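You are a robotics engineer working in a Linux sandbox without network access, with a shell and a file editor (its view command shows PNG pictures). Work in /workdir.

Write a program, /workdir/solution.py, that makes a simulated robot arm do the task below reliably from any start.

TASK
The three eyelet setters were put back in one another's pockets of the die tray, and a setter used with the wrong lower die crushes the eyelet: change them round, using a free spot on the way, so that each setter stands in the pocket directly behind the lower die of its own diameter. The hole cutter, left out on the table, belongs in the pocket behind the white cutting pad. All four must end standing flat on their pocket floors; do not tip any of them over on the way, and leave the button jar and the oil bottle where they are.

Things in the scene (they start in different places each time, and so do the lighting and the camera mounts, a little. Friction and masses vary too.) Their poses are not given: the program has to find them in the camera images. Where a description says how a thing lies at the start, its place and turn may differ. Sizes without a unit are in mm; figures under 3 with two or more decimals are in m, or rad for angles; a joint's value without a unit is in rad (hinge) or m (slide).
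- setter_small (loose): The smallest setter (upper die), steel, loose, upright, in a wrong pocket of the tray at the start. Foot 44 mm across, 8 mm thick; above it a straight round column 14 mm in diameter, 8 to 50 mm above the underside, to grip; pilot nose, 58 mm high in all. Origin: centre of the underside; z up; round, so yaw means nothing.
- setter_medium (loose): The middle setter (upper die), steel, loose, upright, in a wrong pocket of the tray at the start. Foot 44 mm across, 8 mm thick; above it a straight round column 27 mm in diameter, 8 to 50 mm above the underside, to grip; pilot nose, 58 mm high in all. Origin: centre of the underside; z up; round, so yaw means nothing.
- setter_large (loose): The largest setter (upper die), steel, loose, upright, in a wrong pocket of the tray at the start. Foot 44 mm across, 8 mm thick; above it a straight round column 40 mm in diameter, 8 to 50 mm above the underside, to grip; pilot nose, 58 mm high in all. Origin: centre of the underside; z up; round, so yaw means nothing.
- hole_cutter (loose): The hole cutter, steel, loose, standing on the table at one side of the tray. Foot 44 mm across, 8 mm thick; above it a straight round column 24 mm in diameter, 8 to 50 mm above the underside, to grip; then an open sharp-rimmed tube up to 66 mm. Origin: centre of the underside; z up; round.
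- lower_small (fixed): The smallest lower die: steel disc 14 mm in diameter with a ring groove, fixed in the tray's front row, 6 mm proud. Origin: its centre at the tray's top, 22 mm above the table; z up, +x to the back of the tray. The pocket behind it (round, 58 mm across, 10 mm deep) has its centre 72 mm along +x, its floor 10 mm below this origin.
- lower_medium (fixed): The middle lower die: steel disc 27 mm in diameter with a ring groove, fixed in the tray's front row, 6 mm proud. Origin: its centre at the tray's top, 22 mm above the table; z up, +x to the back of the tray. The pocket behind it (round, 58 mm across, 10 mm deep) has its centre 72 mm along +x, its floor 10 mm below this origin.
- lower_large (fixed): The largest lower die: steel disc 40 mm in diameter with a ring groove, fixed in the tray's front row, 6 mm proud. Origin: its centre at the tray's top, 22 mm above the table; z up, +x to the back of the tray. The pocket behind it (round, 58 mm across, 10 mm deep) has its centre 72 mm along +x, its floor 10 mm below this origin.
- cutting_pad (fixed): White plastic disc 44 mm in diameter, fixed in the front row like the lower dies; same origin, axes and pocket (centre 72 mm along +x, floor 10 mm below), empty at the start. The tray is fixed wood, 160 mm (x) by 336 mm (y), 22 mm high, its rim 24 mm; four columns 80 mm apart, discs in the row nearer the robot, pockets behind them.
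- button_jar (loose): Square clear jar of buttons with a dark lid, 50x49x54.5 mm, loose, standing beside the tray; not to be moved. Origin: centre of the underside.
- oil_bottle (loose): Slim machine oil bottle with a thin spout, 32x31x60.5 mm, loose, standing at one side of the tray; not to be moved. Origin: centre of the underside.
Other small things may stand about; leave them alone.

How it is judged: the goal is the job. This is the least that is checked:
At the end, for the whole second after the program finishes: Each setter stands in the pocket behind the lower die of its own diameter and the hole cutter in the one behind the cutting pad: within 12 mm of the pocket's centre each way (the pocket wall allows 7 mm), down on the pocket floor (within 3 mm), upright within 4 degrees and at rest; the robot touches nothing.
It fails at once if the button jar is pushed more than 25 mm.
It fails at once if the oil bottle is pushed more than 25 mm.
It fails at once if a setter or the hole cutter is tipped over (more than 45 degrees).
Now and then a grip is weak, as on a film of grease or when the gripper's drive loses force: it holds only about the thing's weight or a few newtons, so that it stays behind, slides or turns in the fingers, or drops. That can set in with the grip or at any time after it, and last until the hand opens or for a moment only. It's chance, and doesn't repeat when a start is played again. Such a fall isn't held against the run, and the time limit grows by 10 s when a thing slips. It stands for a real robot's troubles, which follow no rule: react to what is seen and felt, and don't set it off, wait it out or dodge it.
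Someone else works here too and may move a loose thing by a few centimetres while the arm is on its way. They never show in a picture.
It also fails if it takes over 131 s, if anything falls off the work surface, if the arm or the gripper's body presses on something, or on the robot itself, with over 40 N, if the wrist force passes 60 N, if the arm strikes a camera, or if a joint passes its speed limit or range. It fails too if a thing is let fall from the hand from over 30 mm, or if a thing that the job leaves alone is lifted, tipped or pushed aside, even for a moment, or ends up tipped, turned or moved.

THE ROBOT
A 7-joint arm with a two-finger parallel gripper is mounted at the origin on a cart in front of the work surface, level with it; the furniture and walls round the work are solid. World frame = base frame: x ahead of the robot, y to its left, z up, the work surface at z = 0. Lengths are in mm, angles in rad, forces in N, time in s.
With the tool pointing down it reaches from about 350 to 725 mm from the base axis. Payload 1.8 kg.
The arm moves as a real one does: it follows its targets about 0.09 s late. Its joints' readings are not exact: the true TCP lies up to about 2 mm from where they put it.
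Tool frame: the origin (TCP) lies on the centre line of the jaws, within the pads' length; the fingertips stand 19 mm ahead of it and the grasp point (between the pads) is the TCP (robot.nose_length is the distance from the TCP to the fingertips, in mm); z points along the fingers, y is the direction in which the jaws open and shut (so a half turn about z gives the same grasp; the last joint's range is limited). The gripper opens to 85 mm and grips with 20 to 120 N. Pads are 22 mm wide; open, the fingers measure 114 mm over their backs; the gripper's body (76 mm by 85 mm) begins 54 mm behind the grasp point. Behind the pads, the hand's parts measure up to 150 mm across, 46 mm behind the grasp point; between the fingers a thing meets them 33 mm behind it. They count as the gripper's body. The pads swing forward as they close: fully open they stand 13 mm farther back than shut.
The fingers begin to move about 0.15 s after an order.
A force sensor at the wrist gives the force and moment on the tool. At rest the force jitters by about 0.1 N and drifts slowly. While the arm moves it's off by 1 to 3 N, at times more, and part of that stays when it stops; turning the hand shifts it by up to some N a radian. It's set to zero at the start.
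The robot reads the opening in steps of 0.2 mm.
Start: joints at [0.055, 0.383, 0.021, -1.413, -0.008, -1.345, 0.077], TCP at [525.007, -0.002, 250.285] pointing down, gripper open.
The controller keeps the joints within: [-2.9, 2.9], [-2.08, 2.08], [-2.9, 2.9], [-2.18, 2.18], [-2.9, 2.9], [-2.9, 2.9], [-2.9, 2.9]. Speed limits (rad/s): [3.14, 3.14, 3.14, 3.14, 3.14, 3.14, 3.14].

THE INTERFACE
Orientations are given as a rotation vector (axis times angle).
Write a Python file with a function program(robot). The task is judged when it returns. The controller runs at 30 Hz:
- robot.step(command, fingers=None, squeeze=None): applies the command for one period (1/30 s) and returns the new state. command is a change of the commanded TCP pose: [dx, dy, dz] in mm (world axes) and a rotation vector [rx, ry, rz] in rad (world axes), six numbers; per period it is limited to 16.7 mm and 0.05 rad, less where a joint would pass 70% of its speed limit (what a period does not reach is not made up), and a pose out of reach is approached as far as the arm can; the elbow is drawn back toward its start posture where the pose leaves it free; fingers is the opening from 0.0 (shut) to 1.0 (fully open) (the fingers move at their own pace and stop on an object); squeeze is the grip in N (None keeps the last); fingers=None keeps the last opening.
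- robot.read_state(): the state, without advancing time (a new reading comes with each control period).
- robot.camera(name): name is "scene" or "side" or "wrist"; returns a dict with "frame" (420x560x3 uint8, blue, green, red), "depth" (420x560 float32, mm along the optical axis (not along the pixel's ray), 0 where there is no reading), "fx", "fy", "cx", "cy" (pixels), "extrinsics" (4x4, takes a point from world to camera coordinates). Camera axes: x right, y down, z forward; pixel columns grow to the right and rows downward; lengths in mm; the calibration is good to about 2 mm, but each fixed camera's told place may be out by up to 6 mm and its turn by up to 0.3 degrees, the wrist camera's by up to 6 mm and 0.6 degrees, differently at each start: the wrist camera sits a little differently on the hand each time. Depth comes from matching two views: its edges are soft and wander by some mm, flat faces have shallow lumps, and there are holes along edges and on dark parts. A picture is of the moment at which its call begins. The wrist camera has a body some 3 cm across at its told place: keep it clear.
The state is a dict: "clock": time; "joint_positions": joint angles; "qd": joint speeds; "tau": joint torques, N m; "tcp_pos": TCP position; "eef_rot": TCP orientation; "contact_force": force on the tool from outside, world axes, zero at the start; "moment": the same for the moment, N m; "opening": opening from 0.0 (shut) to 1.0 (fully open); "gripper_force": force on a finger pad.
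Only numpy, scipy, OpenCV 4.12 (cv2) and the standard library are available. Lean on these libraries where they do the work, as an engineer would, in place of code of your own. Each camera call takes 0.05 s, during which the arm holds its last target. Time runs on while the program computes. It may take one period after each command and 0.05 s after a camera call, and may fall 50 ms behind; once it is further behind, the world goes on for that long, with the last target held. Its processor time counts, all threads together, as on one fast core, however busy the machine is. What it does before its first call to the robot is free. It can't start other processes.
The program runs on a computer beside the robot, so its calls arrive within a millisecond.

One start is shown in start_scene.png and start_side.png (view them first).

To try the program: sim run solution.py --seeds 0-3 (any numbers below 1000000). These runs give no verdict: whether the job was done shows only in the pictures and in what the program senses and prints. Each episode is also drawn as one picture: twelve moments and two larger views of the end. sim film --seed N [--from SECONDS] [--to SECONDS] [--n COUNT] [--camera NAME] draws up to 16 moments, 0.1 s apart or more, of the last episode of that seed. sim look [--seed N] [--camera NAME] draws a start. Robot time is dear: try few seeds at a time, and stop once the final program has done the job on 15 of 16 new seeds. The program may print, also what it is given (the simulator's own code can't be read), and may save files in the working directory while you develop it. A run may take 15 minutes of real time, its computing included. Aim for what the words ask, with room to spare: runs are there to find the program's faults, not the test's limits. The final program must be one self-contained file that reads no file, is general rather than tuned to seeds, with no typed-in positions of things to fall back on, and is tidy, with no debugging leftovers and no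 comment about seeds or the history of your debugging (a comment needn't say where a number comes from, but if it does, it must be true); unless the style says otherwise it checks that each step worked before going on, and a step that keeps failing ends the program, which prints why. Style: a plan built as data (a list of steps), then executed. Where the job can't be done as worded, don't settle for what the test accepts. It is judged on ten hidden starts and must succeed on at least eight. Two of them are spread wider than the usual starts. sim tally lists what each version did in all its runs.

View /workdir/start_scene.png

View /workdir/start_side.png

```bash
cd /workdir; ls -la; sim --help; sim run --help; sim look --help; nproc; python3 -V
```

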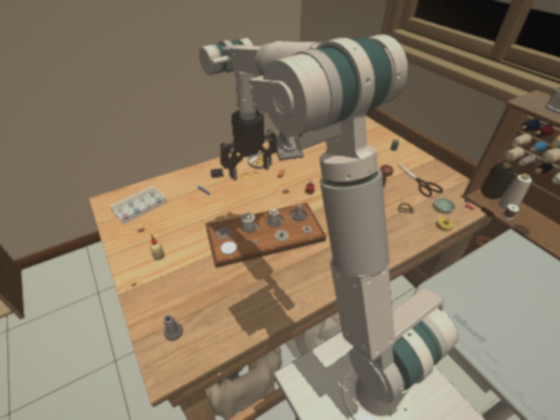

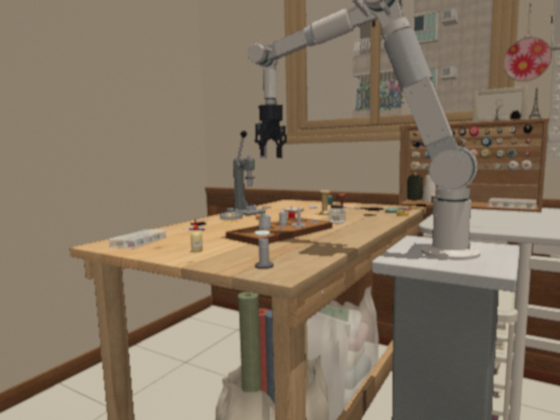

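```text
total 556
drwxr-xr-x  3 agent agent   4096 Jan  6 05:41 .
drwxr-xr-x 23 root  root    4096 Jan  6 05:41 ..
drwxr-xr-x  2 agent agent   4096 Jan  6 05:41 pics
-rw-r--r--  1 agent agent 269855 Jan  1  1970 start_scene.png
-rw-r--r--  1 agent agent 283859 Jan  1  1970 start_side.png
usage: sim [-h] {run,look,film,tally} ...

positional arguments:
  {run,look,film,tally}

options:
  -h, --help            show this help message and exit
usage: sim run [-h] [--seeds SEEDS] [--film] program

positional arguments:
  program

options:
  -h, --help     show this help message and exit
  --seeds SEEDS
  --film
usage: sim look [-h] [--seed SEED] [--camera CAMERA]

options:
  -h, --help       show this help message and exit
  --seed SEED
  --camera CAMERA
4
Python 3.13.15
```

```bash
cd /workdir; for s in 0 1 2 3 4 5; do sim look --seed $s --camera scene; done; sim look --seed 0 --camera wrist; sim look --seed 1; ls pics; sim tally
```

```text
picture: /workdir/pics/look_1.png
picture: /workdir/pics/look_2.png
picture: /workdir/pics/look_3.png
picture: /workdir/pics/look_4.png
picture: /workdir/pics/look_5.png
picture: /workdir/pics/look_6.png
picture: /workdir/pics/look_7.png
picture: /workdir/pics/look_8.png
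look_1.png
look_2.png
look_3.png
look_4.png
look_5.png
look_6.png
look_7.png
look_8.png
no runs yet
```

```bash
cd /workdir; python3 -c "
import cv2,numpy as np
im=[cv2.imread(f'pics/look_{i}.png') for i in range(1,9)]
print([i.shape for i in im])
cv2.imwrite('m.png',np.vstack([np.hstack(im[0:3]),np.hstack(im[3:6])]))"
```

View /workdir/m.png

View /workdir/pics/look_7.png

```text
[(420, 560, 3), (420, 560, 3), (420, 560, 3), (420, 560, 3), (420, 560, 3), (420, 560, 3), (420, 560, 3), (420, 560, 3)]
```

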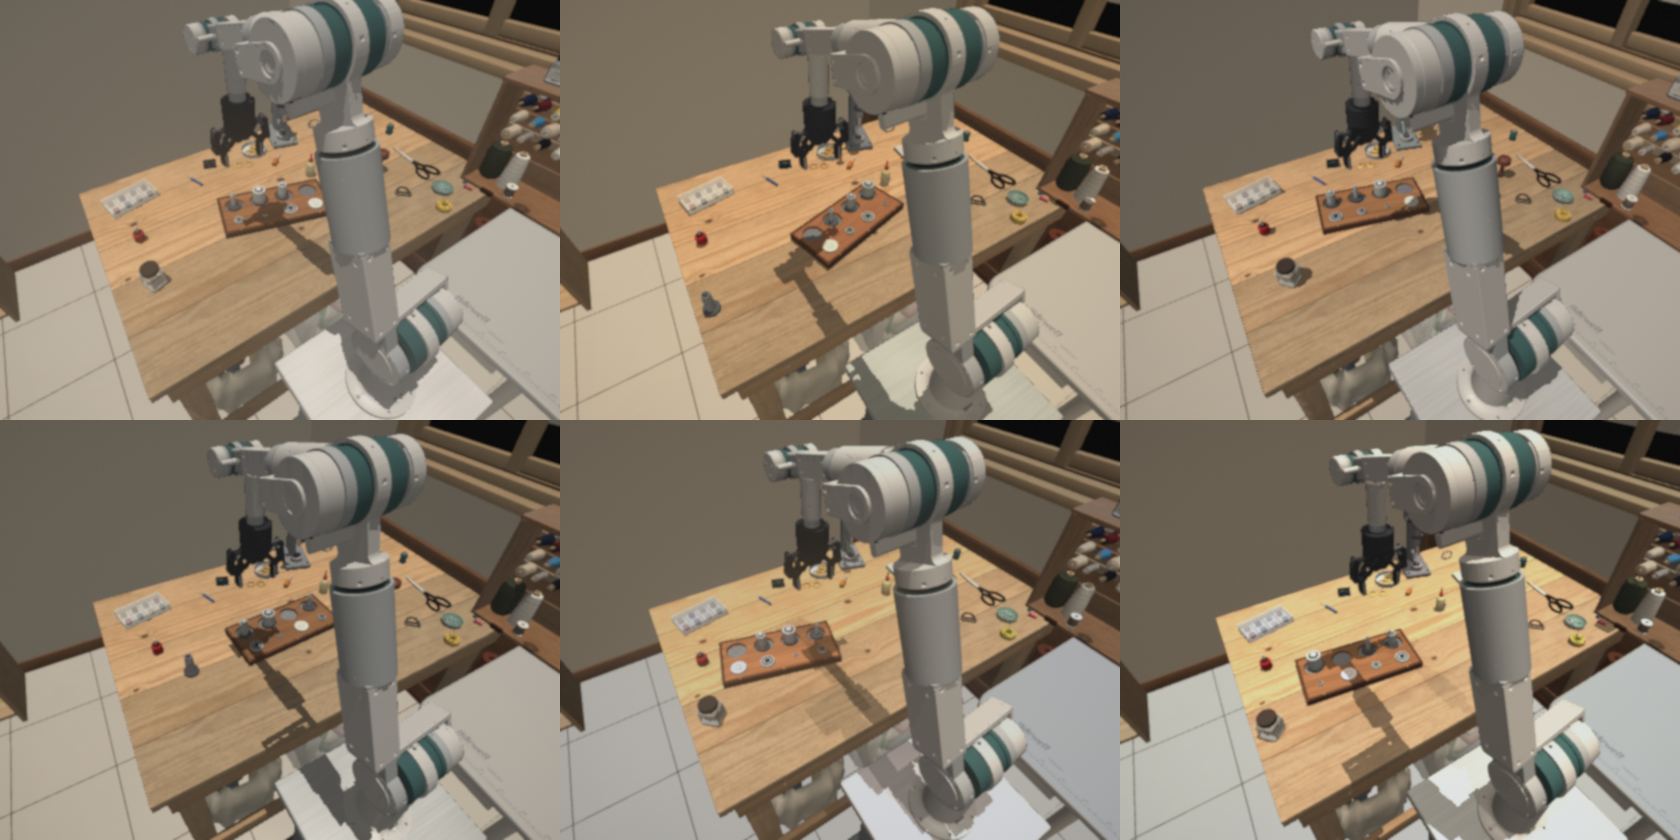

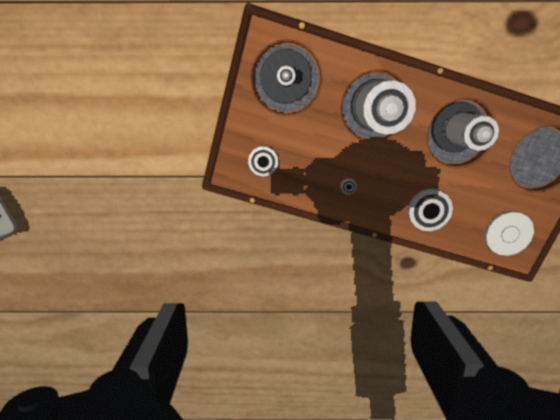

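```bash
cd /workdir; mkdir -p data; cat > probe.py <<'E'
import numpy as np, pickle, time
from scipy.spatial.transform import Rotation as R
def program(robot):
    np.set_printoptions(precision=3,suppress=True)
    s=robot.read_state(); print(s, robot.nose_length, [a for a in dir(robot) if a[0]!='_'])
    out=[]
    for n in ('scene','side','wrist'):
        c=robot.camera(n); out.append((n,c,s)); print(n,c['fx'],c['fy'],c['cx'],c['cy']); print(np.linalg.inv(c['extrinsics']))
    cmd=np.array(s['tcp_pos'],float)
    for t in ([480,0,370],[450,250,350],[450,-250,350]):
        d=np.array(t)-cmd; n=int(np.linalg.norm(d)/8)+8
        u=np.linspace(0,1,n+1); u=u*u*(3-2*u)
        for k in np.diff(u): s=robot.step([*(d*k),0,0,0])
        cmd=np.array(t,float)
        for k in range(12):
            s=robot.step([0]*6)
            if k%3==2: print(np.array(s['tcp_pos'])-cmd, s['contact_force'])
        print(s['joint_positions'])
        out.append(('wrist',robot.camera('wrist'),s))
    pickle.dump(out,open(f'data/p{int(out[0][1]["frame"].sum())}.pkl','wb'))
E
sim run probe.py --seeds 0-2; ls -ltr data
```

```text
seed 0: ran (7.23 s)
  peaks (forces smoothed over 0.04 s; joint_speed as a share of its limit): {'wrist_N': 2.08, 'joint_speed': 0.24}
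  printed:
    {'clock': 0.0, 'joint_positions': array([ 0.057,  0.383,  0.026, -1.414,  0.004, -1.342,  0.074]), 'qd': array([-0.001, -0.001, -0.001,  0.001, -0.003,  0.001, -0.   ]), 'tau': array([ -0.255, -22.334,  -0.716,  10.683,  -0.359,  -0.06 ,   0.019]), 'tcp_pos': array([525.642,   6.88 , 249.6  ]), 'eef_rot': array([-3.128, -0.011, -0.002]), 'contact_force': array([0., 0., 0.]), 'moment': array([-0.002, -0.001, -0.003]), 'gripper_force': 0.0, 'opening': 1.0004683840749415} 19.0 ['PlanningError', 'camera', 'nose_length', 'read_state', 'step']
    scene 341.66760023075653 341.66760023075653 275.75578137758 209.7358078885058
    [[  -0.544   -0.578    0.608 -113.383]
     [  -0.839    0.393   -0.377  303.866]
     [  -0.021   -0.715   -0.698  745.232]
     [   0.       0.       0.       1.   ]]
    side 401.48550512596205 401.48550512596205 283.45929800616193 209.99527137230376
    [[  -0.857   -0.068    0.51  -171.628]
     [  -0.514    0.143   -0.846 1059.873]
     [  -0.016   -0.987   -0.158  255.212]
     [   0.       0.       0.       1.   ]]
    wrist 390.89451626418054 390.89451626418054 281.16366746247223 216.17456770359001
    [[  0.008  -0.948  -0.317 607.702]
     [ -1.     -0.012   0.011  11.61 ]
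     [ -0.014   0.317  -0.948 373.613]
     [  0.      0.      0.      1.   ]]
    [-1.118 -5.742  0.886] [-0.039  0.108  0.168]
    [-1.297 -5.742  0.926] [ 0.199  0.238 -0.218]
    [-1.251 -6.226  0.954] [ 0.043  0.139 -0.114]
    [-1.233 -6.491  0.966] [ 0.013  0.146 -0.181]
    [ 0.044  0.252  0.025 -1.264 -0.005 -1.627  0.068]
    [-1.459 -5.07   1.28 ] [ 0.122  0.373 -0.647]
    [-0.742 -6.104  1.151] [ 0.238 -0.346  0.096]
    [-0.14  -7.349  1.017] [-0.167 -0.294 -0.009]
    [ 0.073 -7.889  0.863] [ 0.38   0.455 -0.169]
    [ 0.463  0.308  0.149 -1.24  -0.046 -1.596  0.608]
    [-1.562 -7.011  0.709] [-0.39  -0.001  0.092]
    [-0.711 -6.491  0.563] [-0.03   0.22   0.065]
    [-0.22  -6.478  0.381] [-0.075 -0.188 -0.036]
    [ 0.091 -6.721  0.216] [-0.072 -0.037  0.055]
    [-0.383  0.366 -0.101 -1.173  0.036 -1.605 -0.477]
seed 1: ran (7.23 s)
  peaks (forces smoothed over 0.04 s; joint_speed as a share of its limit): {'wrist_N': 2.08, 'joint_speed': 0.24}
  printed:
    {'clock': 0.0, 'joint_positions': array([ 0.057,  0.383,  0.026, -1.414,  0.004, -1.342,  0.074]), 'qd': array([-0.001, -0.   ,  0.001,  0.002, -0.002,  0.001,  0.   ]), 'tau': array([ -0.252, -22.314,  -0.706,  10.708,  -0.341,  -0.052,   0.019]), 'tcp_pos': array([525.643,   6.879, 249.598]), 'eef_rot': array([-3.128, -0.011, -0.002]), 'contact_force': array([0., 0., 0.]), 'moment': array([ 0.003, -0.006,  0.002]), 'gripper_force': 0.0, 'opening': 1.0004683840749415} 19.0 ['PlanningError', 'camera', 'nose_length', 'read_state', 'step']
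    scene 341.66760023075653 341.66760023075653 275.75578137758 209.7358078885058
    [[ -0.502  -0.598   0.624 -97.212]
     [ -0.865   0.352  -0.358 322.251]
     [ -0.005  -0.72   -0.694 747.901]
     [  0.      0.      0.      1.   ]]
    side 401.48550512596205 401.48550512596205 283.45929800616193 209.99527137230376
    [[  -0.867   -0.083    0.492 -154.045]
     [  -0.499    0.16    -0.852 1064.865]
     [  -0.008   -0.984   -0.181  278.415]
     [   0.       0.       0.       1.   ]]
    wrist 390.89451626418054 390.89451626418054 281.16366746247223 216.17456770359001
    [[  0.008  -0.948  -0.317 607.702]
     [ -1.     -0.012   0.011  11.608]
     [ -0.014   0.317  -0.948 373.62 ]
     [  0.      0.      0.      1.   ]]
    [-1.12  -5.745  0.892] [-0.211 -0.169  0.649]
    [-1.298 -5.742  0.928] [-0.23  -0.033 -0.291]
    [-1.251 -6.221  0.956] [0.192 0.174 0.242]
    [-1.232 -6.488  0.969] [0.154 0.097 0.312]
    [ 0.044  0.252  0.025 -1.264 -0.005 -1.627  0.068]
    [-1.462 -5.065  1.283] [-0.22   0.527  0.341]
    [-0.744 -6.103  1.154] [-0.337  0.335  0.017]
    [-0.145 -7.346  1.021] [-0.457  0.044 -0.061]
    [ 0.075 -7.894  0.87 ] [-0.146  0.246  0.064]
    [ 0.463  0.308  0.149 -1.24  -0.046 -1.596  0.608]
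    [-1.564 -7.009  0.713] [ 0.284  0.263 -0.112]
    [-0.712 -6.492  0.57 ] [-0.205  0.313 -0.214]
    [-0.221 -6.477  0.382] [-0.06   0.212 -0.07 ]
    [ 0.091 -6.716  0.22 ] [-0.263  0.137 -0.026]
    [-0.383  0.366 -0.101 -1.173  0.036 -1.605 -0.477]
seed 2: ran (7.23 s)
  peaks (forces smoothed over 0.04 s; joint_speed as a share of its limit): {'wrist_N': 2.08, 'joint_speed': 0.24}
  printed:
    {'clock': 0.0, 'joint_positions': array([ 0.057,  0.383,  0.026, -1.414,  0.004, -1.342,  0.074]), 'qd': array([ 0.   , -0.   ,  0.001,  0.001, -0.003,  0.   , -0.   ]), 'tau': array([ -0.256, -22.333,  -0.737,  10.682,  -0.354,  -0.058,  -0.003]), 'tcp_pos': array([525.645,   6.882, 249.599]), 'eef_rot': array([-3.128, -0.011, -0.002]), 'contact_force': array([0., 0., 0.]), 'moment': array([ 0.001,  0.004, -0.002]), 'gripper_force': 0.0, 'opening': 1.0004683840749415} 19.0 ['PlanningError', 'camera', 'nose_length', 'read_state', 'step']
    scene 341.66760023075653 341.66760023075653 275.75578137758 209.7358078885058
    [[  -0.513   -0.6      0.614 -118.048]
     [  -0.858    0.359   -0.367  303.566]
     [  -0.      -0.715   -0.699  753.824]
     [   0.       0.       0.       1.   ]]
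    side 401.48550512596205 401.48550512596205 283.45929800616193 209.99527137230376
    [[  -0.853   -0.064    0.517 -148.966]
     [  -0.521    0.154   -0.84  1059.812]
     [  -0.026   -0.986   -0.165  273.502]
     [   0.       0.       0.       1.   ]]
    wrist 390.89451626418054 390.89451626418054 281.16366746247223 216.17456770359001
    [[  0.008  -0.948  -0.317 607.695]
     [ -1.     -0.012   0.011  11.608]
     [ -0.014   0.317  -0.948 373.628]
     [  0.      0.      0.      1.   ]]
    [-1.122 -5.744  0.885] [ 0.14 -0.46  0.5 ]
    [-1.302 -5.747  0.924] [-0.119 -0.49   0.709]
    [-1.254 -6.226  0.955] [-0.005 -0.157  0.233]
    [-1.237 -6.493  0.967] [-0.097 -0.091  0.063]
    [ 0.044  0.252  0.025 -1.264 -0.005 -1.627  0.068]
    [-1.462 -5.072  1.284] [-0.186  0.15  -0.517]
    [-0.744 -6.105  1.152] [-0.413  0.406 -0.379]
    [-0.146 -7.348  1.018] [ 0.205 -0.289 -0.115]
    [ 0.073 -7.894  0.863] [ 0.078 -0.198 -0.281]
    [ 0.463  0.308  0.149 -1.24  -0.046 -1.596  0.608]
    [-1.567 -7.012  0.713] [-0.79   0.464  0.303]
    [-0.713 -6.495  0.567] [ 0.159 -0.23  -0.093]
    [-0.221 -6.481  0.381] [-0.071 -0.151  0.352]
    [ 0.087 -6.722  0.217] [ 0.053 -0.56   0.253]
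    [-0.383  0.366 -0.101 -1.173  0.036 -1.605 -0.477]
seed 0 drawn, picture: /workdir/pics/film_3_0.png
seed 1 drawn, picture: /workdir/pics/film_3_1.png
seed 2 drawn, picture: /workdir/pics/film_3_2.png
3 run
total 28956
-rw-r--r-- 1 agent agent 9882708 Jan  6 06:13 p89670138.pkl
-rw-r--r-- 1 agent agent 9882708 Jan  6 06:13 p87834591.pkl
-rw-r--r-- 1 agent agent 9882708 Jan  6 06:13 p85260434.pkl
```

```bash
cd /workdir; cat > v.py <<'E'
import pickle,cv2,numpy as np,sys
def cloud(c):
    d=c['depth'];v,u=np.mgrid[:420,:560]
    p=np.dstack([(u-c['cx'])/c['fx']*d,(v-c['cy'])/c['fy']*d,d]);T=np.linalg.inv(c['extrinsics'])
    return p@T[:3,:3].T+T[:3,3]
def hz(c):
    z=cloud(c)[...,2]; im=cv2.applyColorMap(np.clip((z+10)*255/90,0,255).astype('u1'),cv2.COLORMAP_TURBO); im[c['depth']==0]=0; return im
if __name__=='__main__':
    o=pickle.load(open(sys.argv[1],'rb'))
    r=[np.vstack([c['frame'],hz(c)]) for n,c,s in o]
    cv2.imwrite('m.png',np.vstack([np.hstack(r[:3]),np.hstack(r[3:6])]))
    for n,c,s in o: print(s['eef_rot'])
E
python3 v.py data/p89670138.pkl
```

View /workdir/m.png

```text
[-3.12795432e+00 -1.14161625e-02 -2.37519739e-03]
[-3.12795432e+00 -1.14161625e-02 -2.37519739e-03]
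[-3.12795432e+00 -1.14161625e-02 -2.37519739e-03]
[-3.14060439e+00 -9.46835510e-04  9.65616145e-04]
[ 3.14107283e+00 -5.21221838e-03  2.07859147e-03]
[-3.14098357e+00 -3.43610045e-03  5.76427444e-04]
```

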